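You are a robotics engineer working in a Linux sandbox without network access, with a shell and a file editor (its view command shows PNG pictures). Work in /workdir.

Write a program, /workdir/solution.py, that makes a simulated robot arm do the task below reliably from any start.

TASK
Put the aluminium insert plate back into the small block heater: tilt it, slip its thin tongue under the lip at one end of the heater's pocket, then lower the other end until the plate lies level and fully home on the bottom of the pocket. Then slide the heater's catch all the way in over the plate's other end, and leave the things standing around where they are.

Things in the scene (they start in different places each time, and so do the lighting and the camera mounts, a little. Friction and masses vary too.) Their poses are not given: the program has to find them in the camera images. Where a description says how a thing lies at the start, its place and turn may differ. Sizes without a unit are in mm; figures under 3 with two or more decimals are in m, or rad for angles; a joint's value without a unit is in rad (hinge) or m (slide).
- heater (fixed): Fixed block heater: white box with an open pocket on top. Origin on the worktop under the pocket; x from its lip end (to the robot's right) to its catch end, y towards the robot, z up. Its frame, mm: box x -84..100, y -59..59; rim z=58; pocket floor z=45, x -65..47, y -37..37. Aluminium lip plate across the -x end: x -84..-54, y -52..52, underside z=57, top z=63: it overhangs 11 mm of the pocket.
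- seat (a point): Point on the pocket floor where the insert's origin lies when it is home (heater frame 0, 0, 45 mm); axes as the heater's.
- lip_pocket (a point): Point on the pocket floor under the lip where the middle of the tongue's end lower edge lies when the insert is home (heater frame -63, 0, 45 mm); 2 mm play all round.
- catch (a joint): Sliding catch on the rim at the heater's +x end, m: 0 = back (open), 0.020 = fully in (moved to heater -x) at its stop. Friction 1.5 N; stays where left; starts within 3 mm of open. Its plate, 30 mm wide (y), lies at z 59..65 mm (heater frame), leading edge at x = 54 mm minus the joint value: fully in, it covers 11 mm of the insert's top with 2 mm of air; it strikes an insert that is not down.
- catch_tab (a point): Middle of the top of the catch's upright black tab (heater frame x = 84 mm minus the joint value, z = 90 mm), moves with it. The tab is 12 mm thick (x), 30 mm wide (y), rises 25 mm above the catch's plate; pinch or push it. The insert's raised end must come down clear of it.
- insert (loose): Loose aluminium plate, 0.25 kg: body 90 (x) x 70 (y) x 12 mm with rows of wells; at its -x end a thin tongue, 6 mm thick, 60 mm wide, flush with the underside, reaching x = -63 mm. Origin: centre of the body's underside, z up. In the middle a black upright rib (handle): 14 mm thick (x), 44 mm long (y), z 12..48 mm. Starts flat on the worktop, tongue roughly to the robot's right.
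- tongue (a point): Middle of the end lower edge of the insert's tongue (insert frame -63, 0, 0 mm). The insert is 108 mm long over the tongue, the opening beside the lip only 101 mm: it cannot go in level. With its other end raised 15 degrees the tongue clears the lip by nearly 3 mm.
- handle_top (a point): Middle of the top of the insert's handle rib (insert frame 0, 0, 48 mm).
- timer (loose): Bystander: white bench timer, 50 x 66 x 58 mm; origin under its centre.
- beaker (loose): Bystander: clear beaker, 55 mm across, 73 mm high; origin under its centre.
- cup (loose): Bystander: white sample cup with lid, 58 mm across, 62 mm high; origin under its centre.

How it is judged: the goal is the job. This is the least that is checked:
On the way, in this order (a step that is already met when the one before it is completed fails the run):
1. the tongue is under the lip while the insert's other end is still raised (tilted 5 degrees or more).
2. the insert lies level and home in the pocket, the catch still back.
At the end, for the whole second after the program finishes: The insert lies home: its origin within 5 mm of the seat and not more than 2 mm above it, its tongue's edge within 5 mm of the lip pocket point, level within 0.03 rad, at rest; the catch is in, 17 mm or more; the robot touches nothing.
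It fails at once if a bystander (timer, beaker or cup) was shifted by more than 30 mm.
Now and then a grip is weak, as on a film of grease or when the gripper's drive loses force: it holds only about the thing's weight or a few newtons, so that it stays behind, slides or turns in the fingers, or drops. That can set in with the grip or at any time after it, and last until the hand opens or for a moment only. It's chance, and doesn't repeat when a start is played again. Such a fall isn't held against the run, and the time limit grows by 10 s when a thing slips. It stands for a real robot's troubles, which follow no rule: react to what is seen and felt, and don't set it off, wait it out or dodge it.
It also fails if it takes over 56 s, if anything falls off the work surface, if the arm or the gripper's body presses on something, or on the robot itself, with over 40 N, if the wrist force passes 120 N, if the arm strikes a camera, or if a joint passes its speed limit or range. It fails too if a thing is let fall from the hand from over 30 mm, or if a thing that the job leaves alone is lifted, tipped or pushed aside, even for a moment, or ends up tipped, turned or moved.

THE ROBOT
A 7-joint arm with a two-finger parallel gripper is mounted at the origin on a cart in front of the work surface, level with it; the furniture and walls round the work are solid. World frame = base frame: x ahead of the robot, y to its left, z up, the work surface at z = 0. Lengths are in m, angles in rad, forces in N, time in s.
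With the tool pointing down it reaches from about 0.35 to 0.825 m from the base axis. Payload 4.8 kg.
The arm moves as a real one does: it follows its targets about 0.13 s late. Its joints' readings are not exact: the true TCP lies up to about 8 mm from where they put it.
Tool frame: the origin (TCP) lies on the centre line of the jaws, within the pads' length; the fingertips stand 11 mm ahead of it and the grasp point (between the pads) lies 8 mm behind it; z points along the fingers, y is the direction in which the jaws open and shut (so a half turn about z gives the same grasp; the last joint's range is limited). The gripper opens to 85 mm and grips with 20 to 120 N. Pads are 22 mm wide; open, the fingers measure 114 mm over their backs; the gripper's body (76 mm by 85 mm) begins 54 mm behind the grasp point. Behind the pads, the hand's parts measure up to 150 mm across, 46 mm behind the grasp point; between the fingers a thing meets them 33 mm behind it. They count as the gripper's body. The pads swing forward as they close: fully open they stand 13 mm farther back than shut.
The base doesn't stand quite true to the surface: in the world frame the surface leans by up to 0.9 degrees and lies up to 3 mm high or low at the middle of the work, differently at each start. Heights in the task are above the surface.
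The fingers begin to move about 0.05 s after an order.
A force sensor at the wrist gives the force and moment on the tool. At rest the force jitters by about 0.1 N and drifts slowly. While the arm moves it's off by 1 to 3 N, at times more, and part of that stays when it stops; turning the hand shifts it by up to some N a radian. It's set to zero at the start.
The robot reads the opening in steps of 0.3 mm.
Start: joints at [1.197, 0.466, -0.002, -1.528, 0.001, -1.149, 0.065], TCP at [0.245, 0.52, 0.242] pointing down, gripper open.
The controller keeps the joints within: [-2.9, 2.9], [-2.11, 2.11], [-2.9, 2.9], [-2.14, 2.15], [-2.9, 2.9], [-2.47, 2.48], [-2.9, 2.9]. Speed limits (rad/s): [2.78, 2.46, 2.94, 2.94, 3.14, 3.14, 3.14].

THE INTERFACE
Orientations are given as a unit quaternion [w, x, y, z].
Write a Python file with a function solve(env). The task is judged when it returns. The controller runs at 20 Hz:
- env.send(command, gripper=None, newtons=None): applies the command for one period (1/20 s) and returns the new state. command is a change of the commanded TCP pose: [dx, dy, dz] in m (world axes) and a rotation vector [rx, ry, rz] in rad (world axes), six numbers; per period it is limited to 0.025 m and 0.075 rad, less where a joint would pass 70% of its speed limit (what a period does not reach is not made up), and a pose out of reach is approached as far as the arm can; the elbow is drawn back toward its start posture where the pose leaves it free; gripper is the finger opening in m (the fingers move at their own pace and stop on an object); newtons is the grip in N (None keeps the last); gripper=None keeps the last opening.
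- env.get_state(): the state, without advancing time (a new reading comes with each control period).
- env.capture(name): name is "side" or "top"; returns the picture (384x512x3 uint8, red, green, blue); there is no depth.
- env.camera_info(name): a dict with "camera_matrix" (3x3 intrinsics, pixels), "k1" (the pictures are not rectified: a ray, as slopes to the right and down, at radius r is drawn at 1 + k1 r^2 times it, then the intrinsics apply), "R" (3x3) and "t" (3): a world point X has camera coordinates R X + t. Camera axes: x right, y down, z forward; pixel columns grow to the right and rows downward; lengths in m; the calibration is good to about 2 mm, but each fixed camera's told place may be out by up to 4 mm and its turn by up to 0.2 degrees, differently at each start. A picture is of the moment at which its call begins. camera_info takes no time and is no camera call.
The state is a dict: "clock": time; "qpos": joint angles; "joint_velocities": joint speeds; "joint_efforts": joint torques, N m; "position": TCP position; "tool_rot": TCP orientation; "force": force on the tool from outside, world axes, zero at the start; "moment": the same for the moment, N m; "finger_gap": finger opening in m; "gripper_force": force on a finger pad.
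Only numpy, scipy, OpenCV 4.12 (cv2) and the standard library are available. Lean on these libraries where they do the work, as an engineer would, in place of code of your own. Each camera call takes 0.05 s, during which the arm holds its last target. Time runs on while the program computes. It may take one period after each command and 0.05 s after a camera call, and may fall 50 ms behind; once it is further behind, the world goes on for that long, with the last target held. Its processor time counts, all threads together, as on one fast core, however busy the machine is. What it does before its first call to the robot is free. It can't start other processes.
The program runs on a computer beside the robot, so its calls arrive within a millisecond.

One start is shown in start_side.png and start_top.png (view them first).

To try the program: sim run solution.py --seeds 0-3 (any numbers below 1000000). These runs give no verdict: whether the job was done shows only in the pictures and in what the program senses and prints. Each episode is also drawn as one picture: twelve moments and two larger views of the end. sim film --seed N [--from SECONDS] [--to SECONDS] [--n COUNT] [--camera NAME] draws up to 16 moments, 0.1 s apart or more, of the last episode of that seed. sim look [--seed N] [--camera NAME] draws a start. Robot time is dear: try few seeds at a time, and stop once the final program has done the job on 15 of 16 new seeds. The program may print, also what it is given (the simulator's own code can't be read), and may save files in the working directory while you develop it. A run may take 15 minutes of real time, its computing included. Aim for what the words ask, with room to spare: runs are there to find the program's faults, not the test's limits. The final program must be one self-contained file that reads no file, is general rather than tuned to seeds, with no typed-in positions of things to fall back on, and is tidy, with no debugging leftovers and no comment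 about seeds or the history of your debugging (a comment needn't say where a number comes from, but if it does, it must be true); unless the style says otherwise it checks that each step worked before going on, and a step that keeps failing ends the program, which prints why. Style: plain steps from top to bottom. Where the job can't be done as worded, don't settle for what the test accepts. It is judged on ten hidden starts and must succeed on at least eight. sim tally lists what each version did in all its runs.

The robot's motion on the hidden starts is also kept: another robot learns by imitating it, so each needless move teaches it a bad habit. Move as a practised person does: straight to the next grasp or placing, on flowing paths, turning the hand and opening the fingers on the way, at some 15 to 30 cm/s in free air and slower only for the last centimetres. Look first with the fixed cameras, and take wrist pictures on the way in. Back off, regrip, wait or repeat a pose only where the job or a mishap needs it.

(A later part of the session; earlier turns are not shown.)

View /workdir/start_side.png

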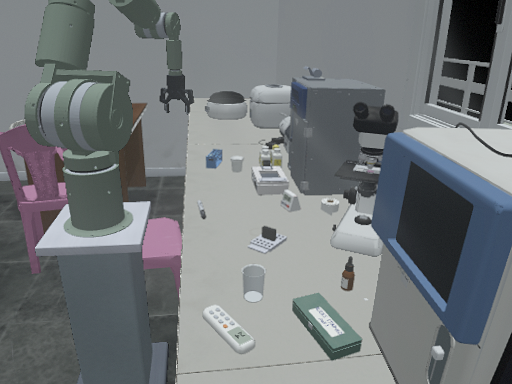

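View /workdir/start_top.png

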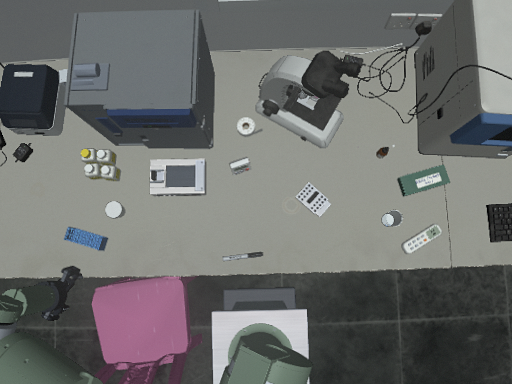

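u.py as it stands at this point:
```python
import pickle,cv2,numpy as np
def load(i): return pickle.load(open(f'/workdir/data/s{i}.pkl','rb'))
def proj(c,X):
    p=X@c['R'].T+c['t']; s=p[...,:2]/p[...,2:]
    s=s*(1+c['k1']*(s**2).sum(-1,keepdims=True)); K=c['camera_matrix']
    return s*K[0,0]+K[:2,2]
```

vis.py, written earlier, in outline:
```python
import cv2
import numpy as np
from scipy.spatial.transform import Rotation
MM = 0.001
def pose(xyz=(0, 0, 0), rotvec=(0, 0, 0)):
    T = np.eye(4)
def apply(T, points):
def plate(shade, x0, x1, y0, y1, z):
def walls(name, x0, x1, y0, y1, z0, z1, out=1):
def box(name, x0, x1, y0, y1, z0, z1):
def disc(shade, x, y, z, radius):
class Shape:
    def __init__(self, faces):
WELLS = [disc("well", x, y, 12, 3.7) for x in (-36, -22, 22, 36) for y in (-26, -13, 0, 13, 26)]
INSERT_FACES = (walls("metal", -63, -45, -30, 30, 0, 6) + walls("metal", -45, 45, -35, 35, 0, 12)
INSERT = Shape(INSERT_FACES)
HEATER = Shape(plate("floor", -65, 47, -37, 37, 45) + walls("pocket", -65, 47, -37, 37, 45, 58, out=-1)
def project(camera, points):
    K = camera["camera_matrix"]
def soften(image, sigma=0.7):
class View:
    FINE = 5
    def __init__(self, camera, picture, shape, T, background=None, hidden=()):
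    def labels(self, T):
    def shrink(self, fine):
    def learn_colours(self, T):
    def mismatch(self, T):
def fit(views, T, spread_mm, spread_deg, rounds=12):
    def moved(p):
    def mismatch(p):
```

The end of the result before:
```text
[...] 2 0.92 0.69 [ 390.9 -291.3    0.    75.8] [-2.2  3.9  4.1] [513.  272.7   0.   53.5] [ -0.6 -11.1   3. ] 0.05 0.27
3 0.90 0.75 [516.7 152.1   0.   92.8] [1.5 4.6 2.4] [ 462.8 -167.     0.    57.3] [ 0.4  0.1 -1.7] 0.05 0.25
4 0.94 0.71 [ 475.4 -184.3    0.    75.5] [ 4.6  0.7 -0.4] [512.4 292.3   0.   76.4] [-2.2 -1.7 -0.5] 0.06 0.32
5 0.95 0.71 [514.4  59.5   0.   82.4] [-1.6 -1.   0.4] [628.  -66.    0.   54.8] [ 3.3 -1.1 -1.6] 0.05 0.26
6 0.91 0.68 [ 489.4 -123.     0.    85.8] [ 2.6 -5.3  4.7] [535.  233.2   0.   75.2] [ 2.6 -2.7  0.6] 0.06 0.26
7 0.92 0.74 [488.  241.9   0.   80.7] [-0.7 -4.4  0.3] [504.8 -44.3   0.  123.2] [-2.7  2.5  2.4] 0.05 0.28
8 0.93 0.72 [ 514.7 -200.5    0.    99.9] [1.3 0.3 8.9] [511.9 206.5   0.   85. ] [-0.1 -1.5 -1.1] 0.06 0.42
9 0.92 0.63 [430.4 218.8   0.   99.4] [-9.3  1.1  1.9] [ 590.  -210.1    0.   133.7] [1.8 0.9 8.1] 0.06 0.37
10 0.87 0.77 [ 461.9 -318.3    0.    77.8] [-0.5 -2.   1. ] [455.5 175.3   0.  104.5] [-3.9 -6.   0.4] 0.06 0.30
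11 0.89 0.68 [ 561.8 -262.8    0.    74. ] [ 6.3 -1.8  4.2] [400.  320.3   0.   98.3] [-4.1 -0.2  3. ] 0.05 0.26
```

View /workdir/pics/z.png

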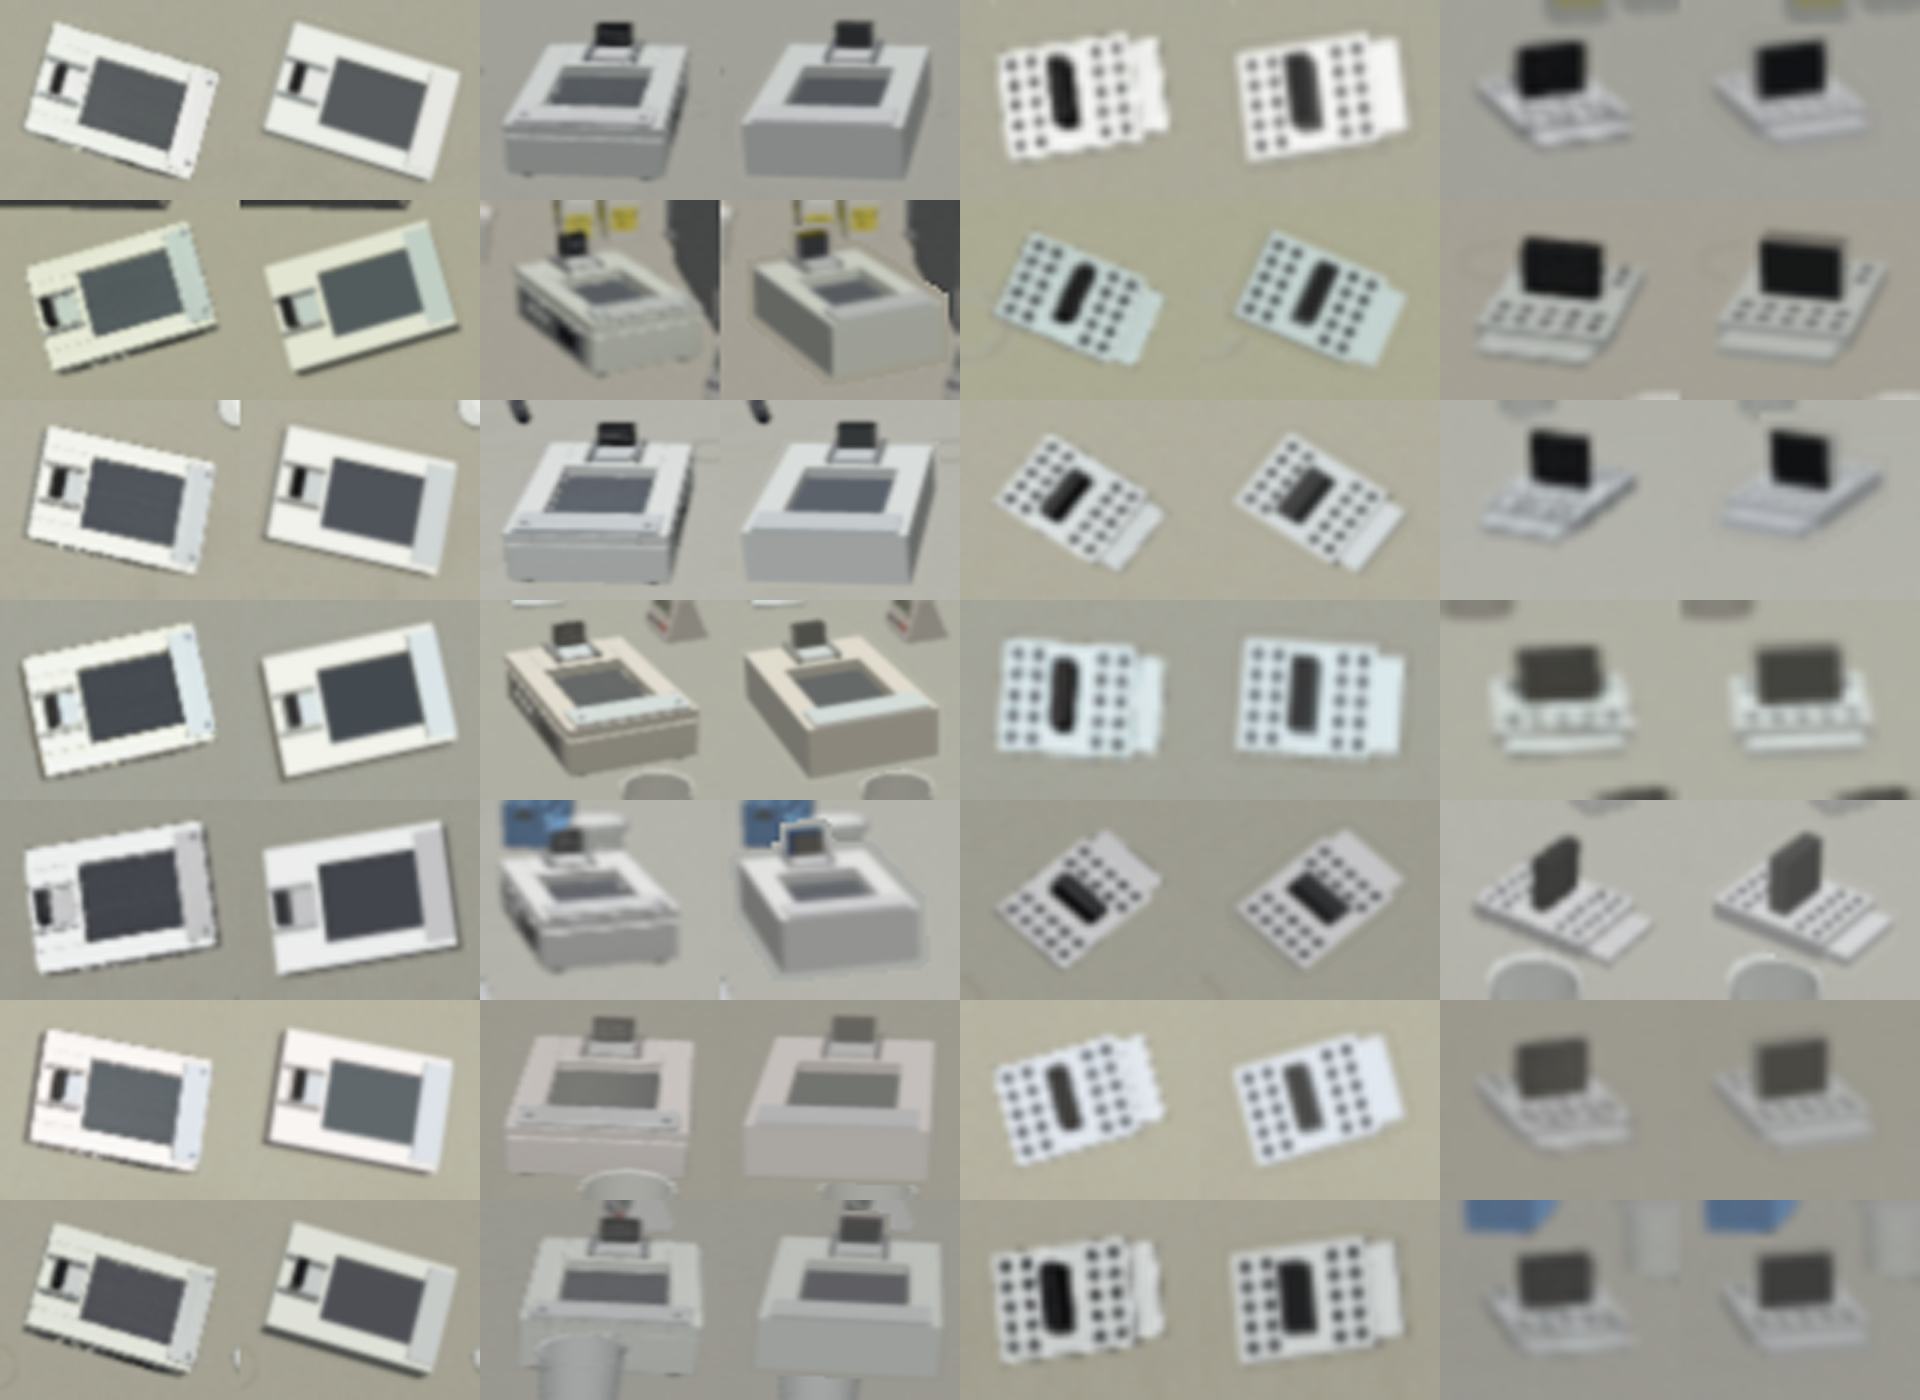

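```bash
cd /workdir; cat > arm.py <<'E'


# ---------------------------------------------------------------- motion

DT = 0.05


def turn_between(A, B):
    """World rotation vector that turns pose A into pose B."""
    return Rotation.from_matrix(B[:3, :3] @ A[:3, :3].T).as_rotvec()


class Arm:
    """Keeps the commanded tool pose and the latest readings."""

    def __init__(self, env):
        self.env = env
        self.state = env.get_state()
        self.target = self.tool()

    def tool(self):
        return pose(self.state["position"], Rotation.from_quat(self.state["tool_rot"], scalar_first=True).as_rotvec())

    def step(self, target, gripper=None, newtons=None):
        command = np.r_[target[:3, 3] - self.target[:3, 3], turn_between(self.target, target)]
        self.state = self.env.send(command, gripper, newtons)
        self.target = target

    def hold(self, seconds):
        for _ in range(round(seconds / DT)):
            self.step(self.target)

    def move(self, *legs, gripper=None, stop=None):
        """Flow through legs (pose, top speed); each sets off while the one before slows down."""
        start = last = self.target
        plan, end, duration = [], 0.0, 0.0
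        for goal, speed in legs:
            shift, turn = goal[:3, 3] - last[:3, 3], turn_between(last, goal)
            before, distance = duration, np.linalg.norm(shift)
            duration = max(1.57 * distance / speed, 1.57 * np.linalg.norm(turn) / 1.2, np.sqrt(5 * distance), 0.15)
            begin = end - 0.5 * min(before, duration)
            plan.append((begin, duration, shift, turn))
            last, end = goal, begin + duration
        for t in DT * np.arange(1, np.ceil(end / DT) + 1):
            target = start.copy()
            for begin, duration, shift, turn in plan:
                done = np.sin(np.pi / 2 * np.clip((t - begin) / duration, 0, 1)) ** 2
                target[:3, :3] = Rotation.from_rotvec(done * turn).as_matrix() @ target[:3, :3]
                target[:3, 3] += done * shift
            self.step(target, gripper)
            if stop and stop():
                return False
        return True
E
cat > exp.py <<'E'

import pickle
np.set_printoptions(precision=2,suppress=True,linewidth=200)
def solve(env):
    D={}; arm=Arm(env)
    cam,sc=env.camera_info('top'),env.camera_info('side'); im,sim=env.capture('top'),env.capture('side')
    H,a=search(cam,im,HEATER,.055,dict(floor=70,rim=240,metal=220,tab=50),np.radians(np.arange(50,131,8)))
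    I,b=search(cam,im,INSERT,.012,dict(metal=215,well=70,rib=90),np.radians(np.arange(18,163,6)))
    H=fit([View(cam,im,HEATER,H)],H,(10,10,0),(0,0,10))
    I=fit([View(cam,im,INSERT,I)],I,(10,10,0),(0,0,10))
    Hs=fit([View(sc,sim,HEATER,H)],H,(5,5,5),(0,0,0),30)
    sc2=dict(sc,t=sc['t']+sc['R']@(Hs-H)[:3,3])
    G=np.eye(4); G[:3,:3]=[[0,-1,0],[-1,0,0],[0,0,-1]]; G[2,3]=.034
    def ins(x,y,z,deg): return H@pose((x*MM,y*MM,z*MM),(0,-np.radians(deg),0))@pose((.063,0,0))
    def rep(s):
        print(s,'%.2f'%arm.state['clock'],'err',(arm.tool()-arm.target)[:3,3]*1e3,np.degrees(turn_between(arm.target,arm.tool())),'F',arm.state['force']@H[:3,:3],'M',arm.state['moment']@H[:3,:3],'%.1f %.1f'%(arm.state['finger_gap']*1e3,arm.state['gripper_force']))
    arm.move((pose((0,0,.09))@I@G,.4),(I@G,.15),gripper=.045); rep('at')
    for i in range(4): arm.hold(.05); rep('h')
    for i in range(10): arm.step(arm.target,0,60); rep('g')
    D['grip']=env.capture('top'),env.capture('side'),arm.tool()
    arm.move((pose((0,0,.11))@I@G,.25),(ins(-43,0,110,15)@G,.3),(ins(-43,0,75,15)@G,.15)); rep('hover')
    arm.hold(.4); rep('hover')
    D['hover']=env.capture('top'),env.capture('side'),arm.tool()
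    P=ins(-43,0,75,15)
    import itertools
    fing=apply(P,np.array(list(itertools.product((-20,20),(-18,18),(18,90))))*MM)
    Q=fit([View(sc2,D['hover'][1],INSERT,P,sim,[fing])],P,(4,4,4),(0,0,0),30)
    off=(Q-P)[:3,3]@H[:3,:3]*1e3; print('off',off)
    p=np.array([-43,0,62.])-off
    arm.move((ins(*p,15)@G,.05)); arm.hold(.3)
    def touch(d,name,n=60,show=False):
        nonlocal p
        d=np.array(d,float); F0=arm.state['force']@H[:3,:3]
        for i in range(n):
            p=p+d; arm.step(ins(*p,15)@G)
            f=arm.state['force']@H[:3,:3]-F0
            if np.linalg.norm(f)>1 and show: rep(name)
            if np.linalg.norm(f)>4: break
        q=apply(np.linalg.inv(H)@arm.tool()@np.linalg.inv(G),(-.063,0,0))*1e3
        print(name,q,f); D[name]=q
        if show:
            for i in range(6): arm.hold(.05); rep(' hold')
        p=q-d/np.linalg.norm(d)*1.5; arm.step(ins(*p,15)@G); arm.hold(.3)
    touch((0,0,-.4),'floor',show=SHOW)
    touch((0,.15,0),'yp',show=SHOW); touch((0,-.15,0),'ym')
    touch((-.5,0,0),'end',80)
    D.update(H=H,I=I,cam=cam,sc=sc,im=im,sim=sim,G=G,off=off)
    pickle.dump(D,open('/workdir/data/e%d.pkl'%round(H[1,3]*1e3),'wb'))
E
(cat vis.py arm.py exp.py; echo SHOW=True) > e.py; sim run e.py --seeds 0-1
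```

```text
seed 0: ran (14.27 s, 0.12 s of it while the program computed)
  peaks (forces smoothed over 0.04 s; joint_speed as a share of its limit): {'wrist_N': 50.94, 'joint_speed': 0.24}
  printed:
    at 2.38 err [-0.25  1.46  3.15] [ 0.08 -0.04 -0.02] F [-2.99 -5.58 -0.43] M [-0.2   0.09 -0.06] 45.0 0.0
    h 2.42 err [-0.47  0.92  1.11] [ 0.03  0.01 -0.03] F [-2.34 -6.01 -0.93] M [-0.2   0.09 -0.06] 45.0 0.0
    h 2.48 err [-0.36  0.66  0.26] [ 0.01  0.01 -0.03] F [-2.41 -5.8  -0.22] M [-0.2   0.08 -0.06] 45.0 0.0
    h 2.52 err [-0.18  0.51 -0.19] [-0.    0.   -0.03] F [-2.67 -5.85 -0.1 ] M [-0.21  0.08 -0.06] 45.0 0.0
    h 2.58 err [-0.13  0.36 -0.63] [-0.02  0.01 -0.02] F [-2.47 -6.1   0.12] M [-0.21  0.08 -0.06] 45.0 0.0
    g 2.62 err [-0.26  0.18 -1.13] [-0.05  0.04 -0.02] F [-2.53 -6.44  0.04] M [-0.21  0.07 -0.06] 45.0 0.0
    g 2.67 err [-0.5   0.   -1.62] [-0.08  0.08 -0.02] F [-2.19 -6.26 -0.39] M [-0.21  0.08 -0.06] 39.2 0.0
    g 2.73 err [-0.69 -0.1  -1.86] [-0.09  0.1  -0.01] F [-2.17 -6.17 -0.67] M [-0.2   0.08 -0.05] 31.8 0.0
    g 2.77 err [-0.73 -0.13 -1.76] [-0.09  0.1  -0.01] F [-2.32 -6.35 -0.67] M [-0.2   0.08 -0.06] 24.1 0.0
    g 2.83 err [-0.61 -0.12 -1.37] [-0.08  0.07 -0.01] F [-2.98 -7.11 -0.06] M [-0.31  0.15 -0.05] 16.7 0.1
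    g 2.88 err [-0.41  0.01 -0.76] [-0.06  0.04 -0.01] F [-2.44 -6.87 -2.76] M [-0.3   0.04 -0.05] 13.0 61.3
    g 2.92 err [-0.31  0.17 -0.16] [-0.03  0.01 -0.01] F [-2.13 -6.74 -2.74] M [-0.22  0.04 -0.06] 13.0 61.3
    g 2.98 err [-0.09  0.32  0.32] [-0.   -0.03 -0.01] F [-2.38 -6.31 -2.66] M [-0.21  0.04 -0.06] 13.0 61.3
    g 3.02 err [0.26 0.51 0.68] [ 0.03 -0.09 -0.  ] F [-2.48 -6.29 -2.37] M [-0.23  0.05 -0.06] 13.0 61.3
    g 3.08 err [0.32 0.52 0.89] [ 0.03 -0.1  -0.  ] F [-2.15 -6.22 -2.85] M [-0.22  0.05 -0.06] 13.0 61.3
    hover 6.28 err [ 4.09 -0.94  9.81] [-0.15 -0.34  0.1 ] F [-5.88 -7.15 -2.37] M [-0.34  0.47 -0.17] 13.0 61.3
    hover 6.67 err [ 1.18  1.91 -0.25] [ 0.22 -0.11 -0.11] F [-5.13 -7.86 -2.  ] M [-0.26  0.46 -0.15] 13.0 61.3
    off [0.86 1.73 4.69]
    floor 8.78 err [0.44 0.27 2.14] [-0.05 -0.13 -0.02] F [-4.84 -8.59 -2.33] M [-0.24  0.46 -0.15] 13.0 61.3
    floor 9.88 err [0.23 0.37 1.69] [-0.02 -0.07 -0.04] F [-4.58 -7.66  0.13] M [-0.23  0.36 -0.16] 13.0 61.6
    floor 9.93 err [0.31 0.42 1.77] [-0.02 -0.08 -0.04] F [-3.32 -8.03  5.85] M [-0.13  0.12 -0.17] 13.0 62.4
    floor [-43.36  -1.93  41.07] [ 1.67 -0.48  8.23]
     hold 9.97 err [0.43 0.48 1.5 ] [-0.01 -0.08 -0.04] F [-2.46 -6.87 11.98] M [ 0.07 -0.08 -0.17] 13.0 63.1
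     hold 10.03 err [0.52 0.59 1.31] [ 0.01 -0.09 -0.04] F [-1.84 -6.44 15.74] M [ 0.25 -0.13 -0.17] 13.0 63.7
     hold 10.07 err [0.6  0.66 1.21] [ 0.02 -0.1  -0.04] F [-2.62 -5.64 18.04] M [ 0.42  0.01 -0.14] 13.0 64.0
     hold 10.12 err [0.62 0.7  1.16] [ 0.03 -0.1  -0.04] F [-2.47 -5.59 19.05] M [ 0.47 -0.   -0.14] 13.0 64.3
     hold 10.18 err [0.62 0.7  1.11] [ 0.03 -0.1  -0.03] F [-0.45 -6.06 22.12] M [ 0.38 -0.45 -0.17] 13.0 64.6
     hold 10.22 err [0.61 0.69 1.07] [ 0.03 -0.09 -0.03] F [-0.14 -6.36 23.08] M [ 0.26 -0.51 -0.18] 13.0 64.7
    yp 10.68 err [ 0.62  0.21 -2.38] [-0.02  0.05 -0.06] F [-1.17 -6.86 24.28] M [ 0.19 -0.29 -0.19] 13.0 65.0
    yp 10.72 err [ 0.8   0.16 -2.39] [-0.01  0.04 -0.07] F [-1.08 -6.4  24.69] M [ 0.28 -0.35 -0.17] 13.0 65.1
    yp 10.78 err [ 0.98  0.09 -2.39] [-0.01  0.04 -0.08] F [-0.84 -5.61 24.03] M [ 0.42 -0.38 -0.16] 13.0 65.1
    yp 10.82 err [ 1.14 -0.02 -2.31] [-0.01  0.04 -0.08] F [-1.58 -5.5  21.99] M [ 0.5  -0.29 -0.16] 13.0 64.7
    yp 10.88 err [ 1.08  0.   -2.28] [-0.    0.04 -0.07] F [-1.68 -9.07 21.95] M [-0.27 -0.22 -0.21] 13.0 64.7
    yp 10.93 err [ 1.03  0.04 -2.24] [-0.    0.04 -0.06] F [ -3.38 -10.95  19.14] M [-0.66  0.16 -0.2 ] 13.0 64.5
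    yp [-43.04  -1.76  40.35] [-1.54 -3.67 -4.03]
     hold 10.97 err [ 0.84  0.04 -2.16] [-0.    0.05 -0.05] F [ -3.73 -11.65  17.7 ] M [-0.81  0.21 -0.19] 13.0 64.2
     hold 11.03 err [ 0.7   0.03 -2.1 ] [-0.01  0.05 -0.04] F [ -4.12 -11.76  16.16] M [-0.87  0.33 -0.16] 13.0 64.0
     hold 11.07 err [ 0.59  0.04 -2.06] [-0.    0.05 -0.03] F [ -4.17 -11.66  15.15] M [-0.88  0.36 -0.15] 13.0 63.9
     hold 11.12 err [ 0.49  0.07 -2.07] [ 0.    0.05 -0.02] F [ -4.42 -11.81  15.59] M [-0.89  0.38 -0.15] 13.0 63.9
     hold 11.18 err [ 0.45  0.07 -2.08] [ 0.    0.06 -0.01] F [ -4.43 -11.69  16.19] M [-0.9   0.39 -0.15] 13.0 63.9
     hold 11.22 err [ 0.44  0.09 -2.09] [ 0.01  0.06 -0.  ] F [ -4.27 -11.91  16.67] M [-0.88  0.38 -0.16] 13.0 64.0
    ym [-42.82  -1.76  40.12] [0.6  1.78 3.68]
    end [-42.67  -0.91  38.93] [6.13 0.05 4.82]
seed 1: ran (16.26 s, 0.31 s of it while the program computed)
  peaks (forces smoothed over 0.04 s; joint_speed as a share of its limit): {'wrist_N': 35.85, 'joint_speed': 0.31}
  printed:
    at 3.91 err [-0.2   0.99  2.96] [ 0.02  0.03 -0.03] F [ 3.09  7.23 -0.73] M [ 0.03 -0.02 -0.05] 45.0 0.0
    h 3.96 err [-0.27  0.83  1.17] [ 0.02  0.04 -0.03] F [ 2.97  6.55 -1.2 ] M [ 0.03 -0.02 -0.06] 45.0 0.0
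    h 4.01 err [-0.14  0.63  0.35] [-0.    0.02 -0.03] F [ 3.08  6.14 -0.3 ] M [ 0.02 -0.01 -0.06] 45.0 0.0
    h 4.06 err [-0.2   0.47 -0.32] [-0.02  0.04 -0.02] F [2.93 5.66 0.24] M [ 0.03 -0.01 -0.06] 45.0 0.0
    h 4.11 err [-0.43  0.4  -0.96] [-0.02  0.09 -0.02] F [ 2.79  5.8  -0.07] M [ 0.03 -0.02 -0.06] 45.0 0.0
    g 4.16 err [-0.67  0.42 -1.36] [-0.02  0.13 -0.01] F [2.73 6.   0.16] M [ 0.03 -0.02 -0.06] 45.0 0.0
    g 4.21 err [-0.77  0.49 -1.45] [-0.02  0.14 -0.01] F [ 2.6   6.03 -0.29] M [ 0.03 -0.02 -0.06] 39.2 0.0
    g 4.26 err [-0.69  0.54 -1.22] [-0.02  0.12 -0.  ] F [ 2.37  6.15 -0.14] M [ 0.03 -0.02 -0.06] 31.8 0.0
    g 4.31 err [-0.47  0.54 -0.74] [-0.02  0.07  0.  ] F [ 2.47  5.76 -0.23] M [ 0.03 -0.02 -0.06] 24.1 0.0
    g 4.36 err [-0.18  0.43 -0.14] [-0.03  0.01  0.  ] F [2.88 5.91 0.38] M [ 0.04 -0.04 -0.06] 16.7 0.0
    g 4.41 err [0.09 0.4  0.43] [-0.03 -0.04 -0.  ] F [ 2.67  6.3  -1.62] M [ 0.05 -0.   -0.07] 12.7 61.1
    g 4.46 err [0.36 0.41 0.83] [-0.04 -0.09 -0.01] F [ 2.65  6.3  -2.39] M [ 0.03 -0.03 -0.07] 12.7 61.0
    g 4.51 err [0.5  0.42 1.06] [-0.04 -0.12 -0.01] F [ 2.76  6.14 -2.44] M [ 0.03 -0.04 -0.06] 12.7 61.0
    g 4.56 err [0.51 0.43 1.11] [-0.04 -0.12 -0.  ] F [ 2.74  6.16 -2.58] M [ 0.04 -0.05 -0.06] 12.7 61.0
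    g 4.61 err [0.45 0.42 1.03] [-0.04 -0.11 -0.  ] F [ 2.65  6.07 -2.6 ] M [ 0.04 -0.04 -0.05] 12.7 61.0
    hover 7.36 err [ 4.59  1.85 12.02] [ 0.17 -0.45  0.01] F [-0.18  4.98 -2.81] M [-0.03  0.31 -0.04] 12.7 61.0
    hover 7.76 err [-0.69  0.49 -1.93] [0.   0.18 0.01] F [-1.34  4.06 -3.19] M [ 0.06  0.32 -0.02] 12.7 61.0
    off [ 2.63 -1.95  1.32]
    floor 11.11 err [0.24 0.4  1.7 ] [ 0.02 -0.08 -0.03] F [ 0.29  3.85 -0.23] M [ 0.07  0.14 -0.03] 12.7 61.4
    floor 11.16 err [0.28 0.52 1.8 ] [ 0.03 -0.08 -0.03] F [1.28 4.25 4.24] M [ 0.21 -0.1  -0.02] 12.7 62.1
    floor [-45.19   1.49  42.47] [1.69 0.12 7.89]
     hold 11.21 err [0.29 0.7  1.57] [ 0.05 -0.08 -0.03] F [2.04 5.16 8.82] M [ 0.37 -0.25  0.  ] 12.7 62.7
     hold 11.26 err [0.28 0.83 1.4 ] [ 0.05 -0.08 -0.02] F [ 2.39  5.47 11.43] M [ 0.47 -0.3   0.  ] 12.7 63.2
     hold 11.31 err [0.28 0.9  1.32] [ 0.06 -0.08 -0.02] F [ 2.51  5.92 12.49] M [ 0.52 -0.3   0.01] 12.7 63.4
     hold 11.36 err [0.28 0.92 1.3 ] [ 0.06 -0.08 -0.02] F [ 2.26  5.99 12.63] M [ 0.55 -0.29  0.02] 12.7 63.4
     hold 11.41 err [0.28 0.92 1.31] [ 0.06 -0.09 -0.01] F [ 2.32  5.93 12.2 ] M [ 0.54 -0.33  0.01] 12.7 63.4
     hold 11.46 err [0.28 0.92 1.31] [ 0.06 -0.09 -0.01] F [ 2.4   5.96 12.44] M [ 0.53 -0.32  0.01] 12.7 63.4
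    yp 12.01 err [ 0.39  0.54 -2.  ] [ 0.01 -0.1   0.01] F [ 1.18  4.26 10.63] M [ 0.19 -0.1  -0.03] 12.7 63.3
    yp 12.06 err [ 0.53  0.56 -1.99] [ 0.01 -0.1   0.01] F [ 1.75  4.17 10.94] M [ 0.16 -0.17 -0.02] 12.7 63.3
    yp 12.11 err [ 0.66  0.59 -2.  ] [ 0.   -0.1   0.01] F [ 1.86  4.15 10.88] M [ 0.14 -0.24 -0.03] 12.7 63.3
    yp 12.16 err [ 0.79  0.66 -1.99] [ 0.01 -0.1  -0.  ] F [ 0.14  3.6  10.06] M [ 0.07  0.21 -0.03] 12.7 63.2
    yp 12.21 err [ 0.91  0.7  -1.98] [ 0.02 -0.09 -0.04] F [0.16 3.17 9.78] M [-0.04  0.22 -0.02] 12.7 63.1
    yp 12.26 err [ 1.06  0.7  -1.97] [ 0.03 -0.09 -0.06] F [ 1.18  2.85 10.29] M [-0.11  0.   -0.02] 12.7 63.2
    yp 12.31 err [ 1.19  0.74 -1.97] [ 0.03 -0.08 -0.07] F [0.66 2.54 9.94] M [-0.17  0.09 -0.03] 12.7 63.2
    yp 12.36 err [ 1.32  0.77 -1.96] [ 0.03 -0.08 -0.07] F [0.67 2.31 9.91] M [-0.21  0.09 -0.02] 12.7 63.2
    yp 12.41 err [ 1.46  0.81 -1.95] [ 0.04 -0.08 -0.08] F [0.42 2.36 9.97] M [-0.25  0.11 -0.03] 12.7 63.2
    yp 12.46 err [ 1.58  0.85 -1.95] [ 0.04 -0.09 -0.06] F [0.49 2.46 9.96] M [-0.22  0.1  -0.03] 12.7 63.2
    yp 12.51 err [ 1.72  0.87 -1.95] [ 0.04 -0.09 -0.07] F [0.51 2.08 9.9 ] M [-0.28  0.1  -0.03] 12.7 63.2
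    yp 12.56 err [ 1.73  0.9  -2.  ] [ 0.05 -0.08 -0.07] F [ 1.08  0.3  12.11] M [-0.59 -0.04 -0.05] 12.7 63.4
    yp [-44.76   1.83  41.95] [ 0.65 -4.43  2.19]
     hold 12.61 err [ 1.37  0.9  -2.17] [ 0.05 -0.06 -0.03] F [ 1.33 -0.55 14.34] M [-0.83 -0.02 -0.03] 12.7 64.0
     hold 12.66 err [ 1.12  0.91 -2.28] [ 0.05 -0.03 -0.03] F [ 1.24 -1.01 15.96] M [-0.96 -0.03 -0.02] 12.7 64.3
     hold 12.71 err [ 1.02  0.9  -2.32] [ 0.04 -0.03 -0.03] F [ 1.08 -1.36 16.44] M [-1.   -0.01 -0.03] 12.7 64.4
     hold 12.76 err [ 1.02  0.89 -2.32] [ 0.04 -0.03 -0.03] F [ 1.4  -1.52 15.97] M [-1.03 -0.01 -0.02] 12.7 64.4
     hold 12.81 err [ 1.01  0.89 -2.32] [ 0.04 -0.03 -0.03] F [ 1.33 -1.73 15.91] M [-1.08 -0.01 -0.02] 12.7 64.4
     hold 12.86 err [ 1.01  0.89 -2.32] [ 0.04 -0.03 -0.01] F [ 1.31 -1.42 15.88] M [-1.04 -0.02 -0.03] 12.7 64.4
    ym [-44.21   2.28  41.18] [1.14 5.32 2.35]
    end [-43.72   2.01  40.45] [5.41 1.75 1.72]
seed 0 drawn, picture: /workdir/pics/film_14_0.png
seed 1 drawn, picture: /workdir/pics/film_14_1.png
2 run
```

```bash
cd /workdir; cat > exp2.py <<'E'

import pickle
def solve(env):
    arm=Arm(env); L=[]
    st=arm.step
    def step(*a,**k):
        st(*a,**k); L.append((arm.target.copy(),arm.state))
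    arm.step=step
    G=np.eye(4); G[:3,:3]=[[0,-1,0],[-1,0,0],[0,0,-1]]
    T=pose((.5,0,.2),(0,0,np.pi/2))@G
    arm.move((T,.4),gripper=.04); arm.hold(2)
    for ax in (2,0,1):
        e=np.eye(3)[ax]*MM
        arm.step(pose(3*e)@arm.target); arm.hold(1.5)
        for i in range(30): arm.step(pose(-.4*e)@arm.target)
        arm.hold(1)
        arm.step(pose(1*e)@arm.target); arm.hold(1.5)
    pickle.dump(L,open('/workdir/data/id.pkl','wb'))
E
cat vis.py arm.py exp2.py > e.py; sim run e.py --seeds 0
cat >> u.py <<'E'
def plot(t,panels,fn='pics/p.png',W=1800,Hh=230,marks=()):
    out=[]
    for name,Y,lo,hi in panels:
        im=np.full((Hh,W,3),255,np.uint8); Y=np.array(Y).reshape(len(t),-1)
        fx=lambda x:(x-t[0])/(t[-1]-t[0])*(W-50)+45; fy=lambda y:Hh-8-(np.clip(y,lo,hi)-lo)/(hi-lo)*(Hh-16)
        for v in np.linspace(lo,hi,9): cv2.line(im,(45,int(fy(v))),(W,int(fy(v))),(215,)*3); cv2.putText(im,'%.3g'%v,(0,int(fy(v))+4),0,.4,0)
        for s in np.arange(np.ceil(t[0]),t[-1]): cv2.line(im,(int(fx(s)),0),(int(fx(s)),Hh),(215,)*3); cv2.putText(im,'%d'%s,(int(fx(s)),Hh-10),0,.4,0)
        for k in range(Y.shape[1]): cv2.polylines(im,[np.int32(np.c_[fx(t),fy(Y[:,k])]*8)],False,[(0,0,220),(0,160,0),(220,0,0),(0,0,0),(200,0,200),(0,180,220),(150,150,0)][k],1,cv2.LINE_AA,3)
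        cv2.putText(im,name,(60,20),0,.6,0); out.append(im)
    cv2.imwrite(fn,np.vstack(out))
E
python3 - <<'E'
from u import *
L=pickle.load(open('data/id.pkl','rb'))
t=np.array([s['clock'] for _,s in L]); c=np.array([T[:3,3] for T,_ in L])*1e3; p=np.array([s['position'] for _,s in L])*1e3
o=[500,0,200]
plot(t,[('xyz'[k],np.c_[c[:,k],p[:,k]]-o[k],-11,5) for k in range(3)]+[('err',p-c,-4,4),('F',[s['force'] for _,s in L],-8,8)])
E
```

View /workdir/pics/p.png

View /workdir/pics/film_14_1.png

```text
seed 0: ran (22.4 s)
  peaks (forces smoothed over 0.04 s; joint_speed as a share of its limit): {'wrist_N': 0.89, 'joint_speed': 0.26}
seed 0 drawn, picture: /workdir/pics/film_15_0.png
1 run
```

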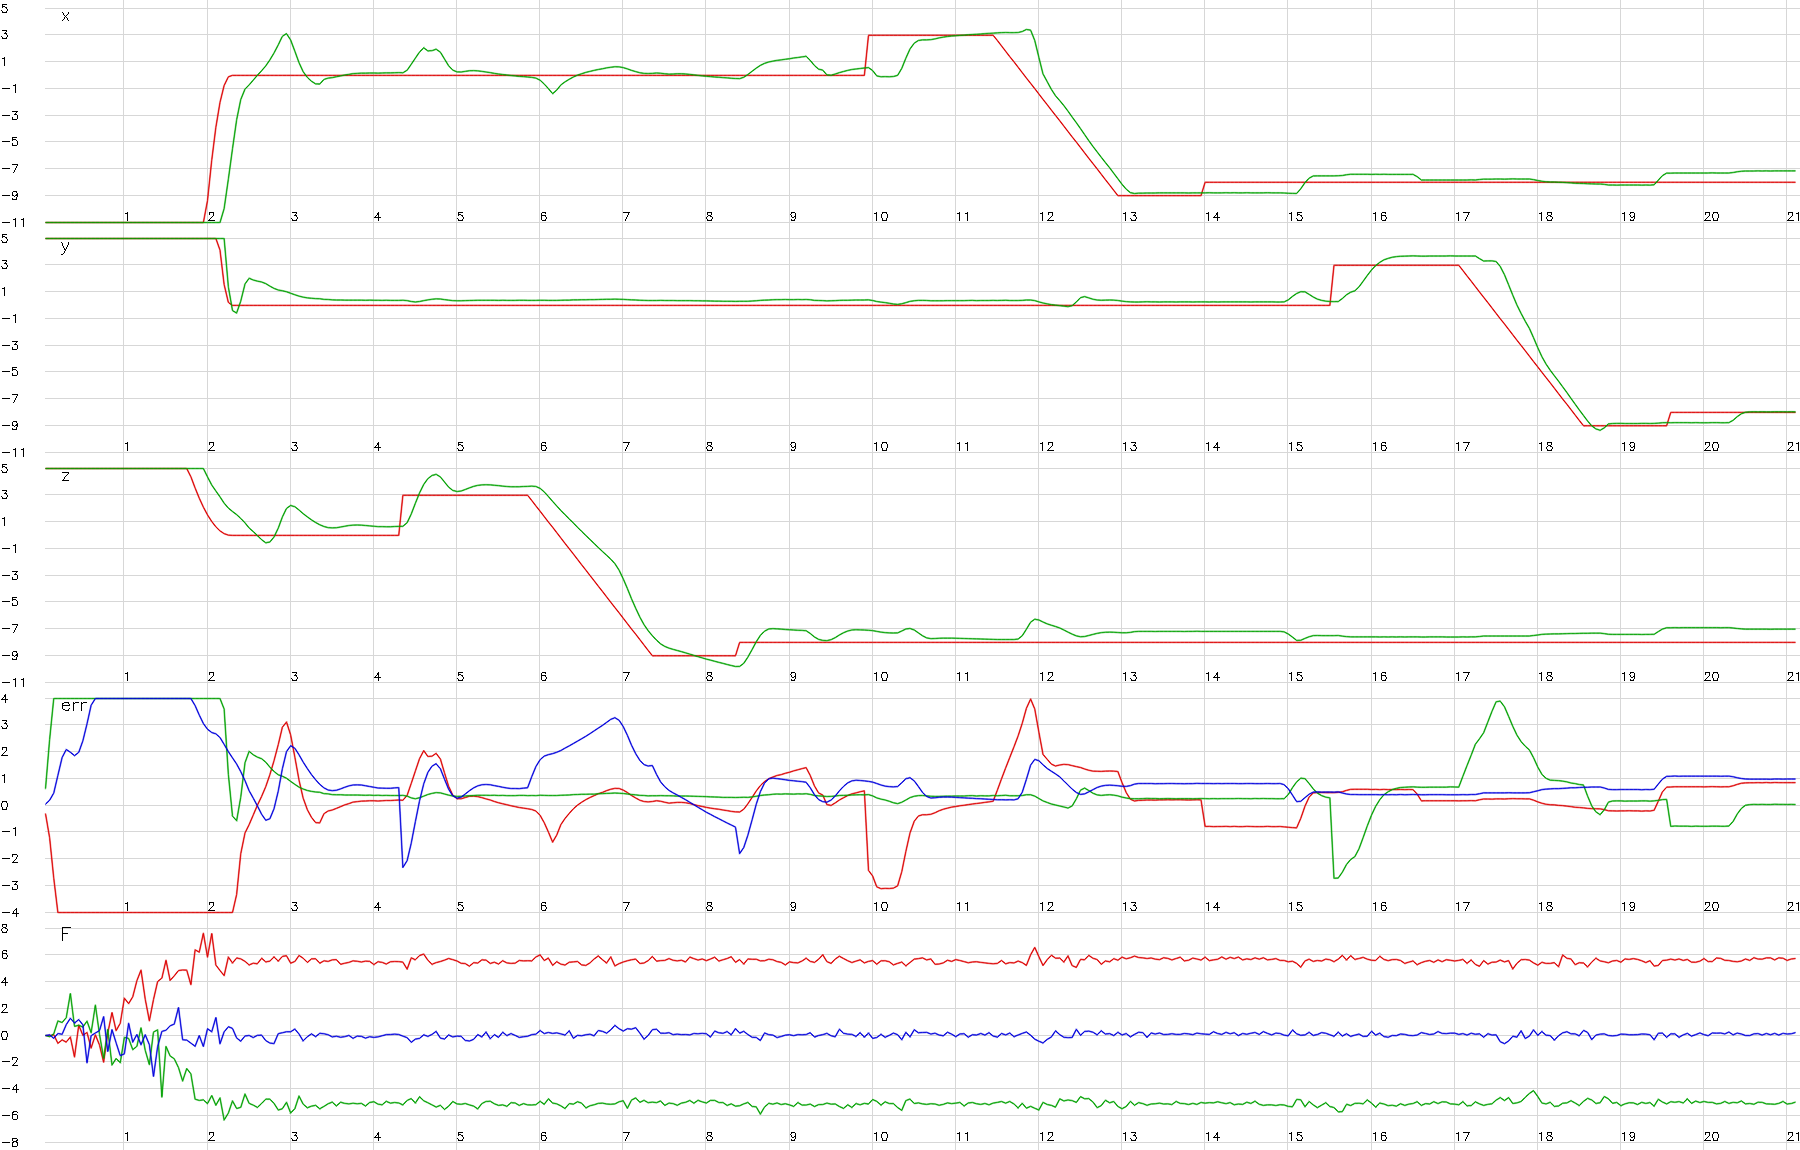

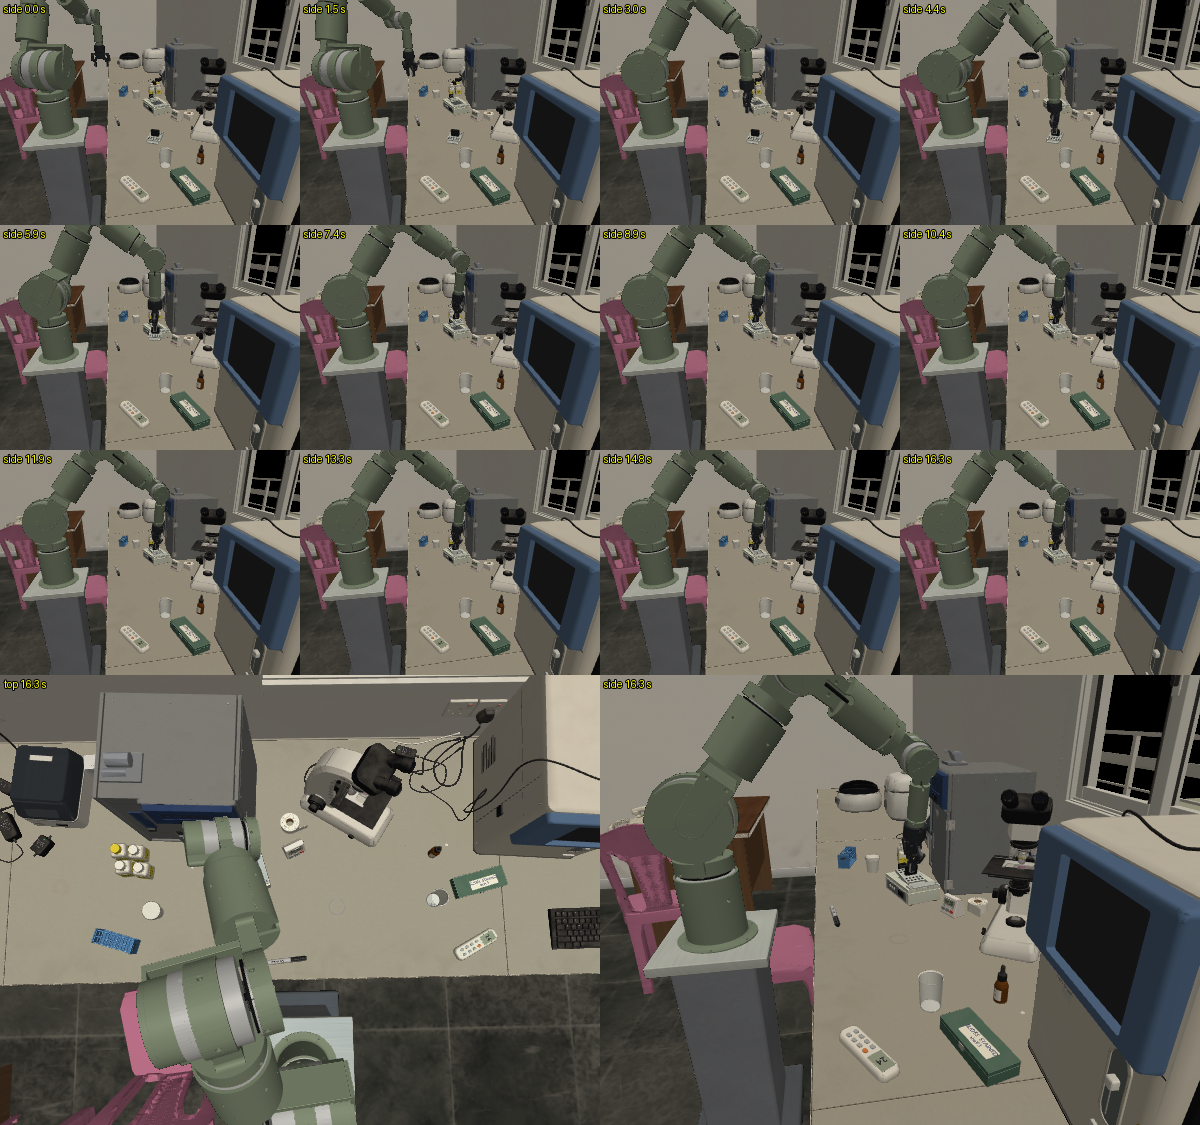

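```bash
cd /workdir; python3 - <<'E'
from vis import *
import glob,pickle
rows=[]
for f in sorted(glob.glob('data/e*.pkl')):
    D=pickle.load(open(f,'rb')); r=[]
    for k,T in(('grip',D['I']),('hover',D['H'])):
        for j,c in enumerate((D['cam'],D['sc'])):
            u=project(c,apply(T,(0,0,.07 if k=='hover' else .03)))
            r.append(cv2.resize(cv2.getRectSubPix(D[k][j],(69,69),tuple(np.round(u))),None,fx=7,fy=7,interpolation=cv2.INTER_CUBIC))
    rows.append(np.hstack(r))
cv2.imwrite('pics/z.png',np.vstack(rows)[...,::-1])
E
```

View /workdir/pics/z.png

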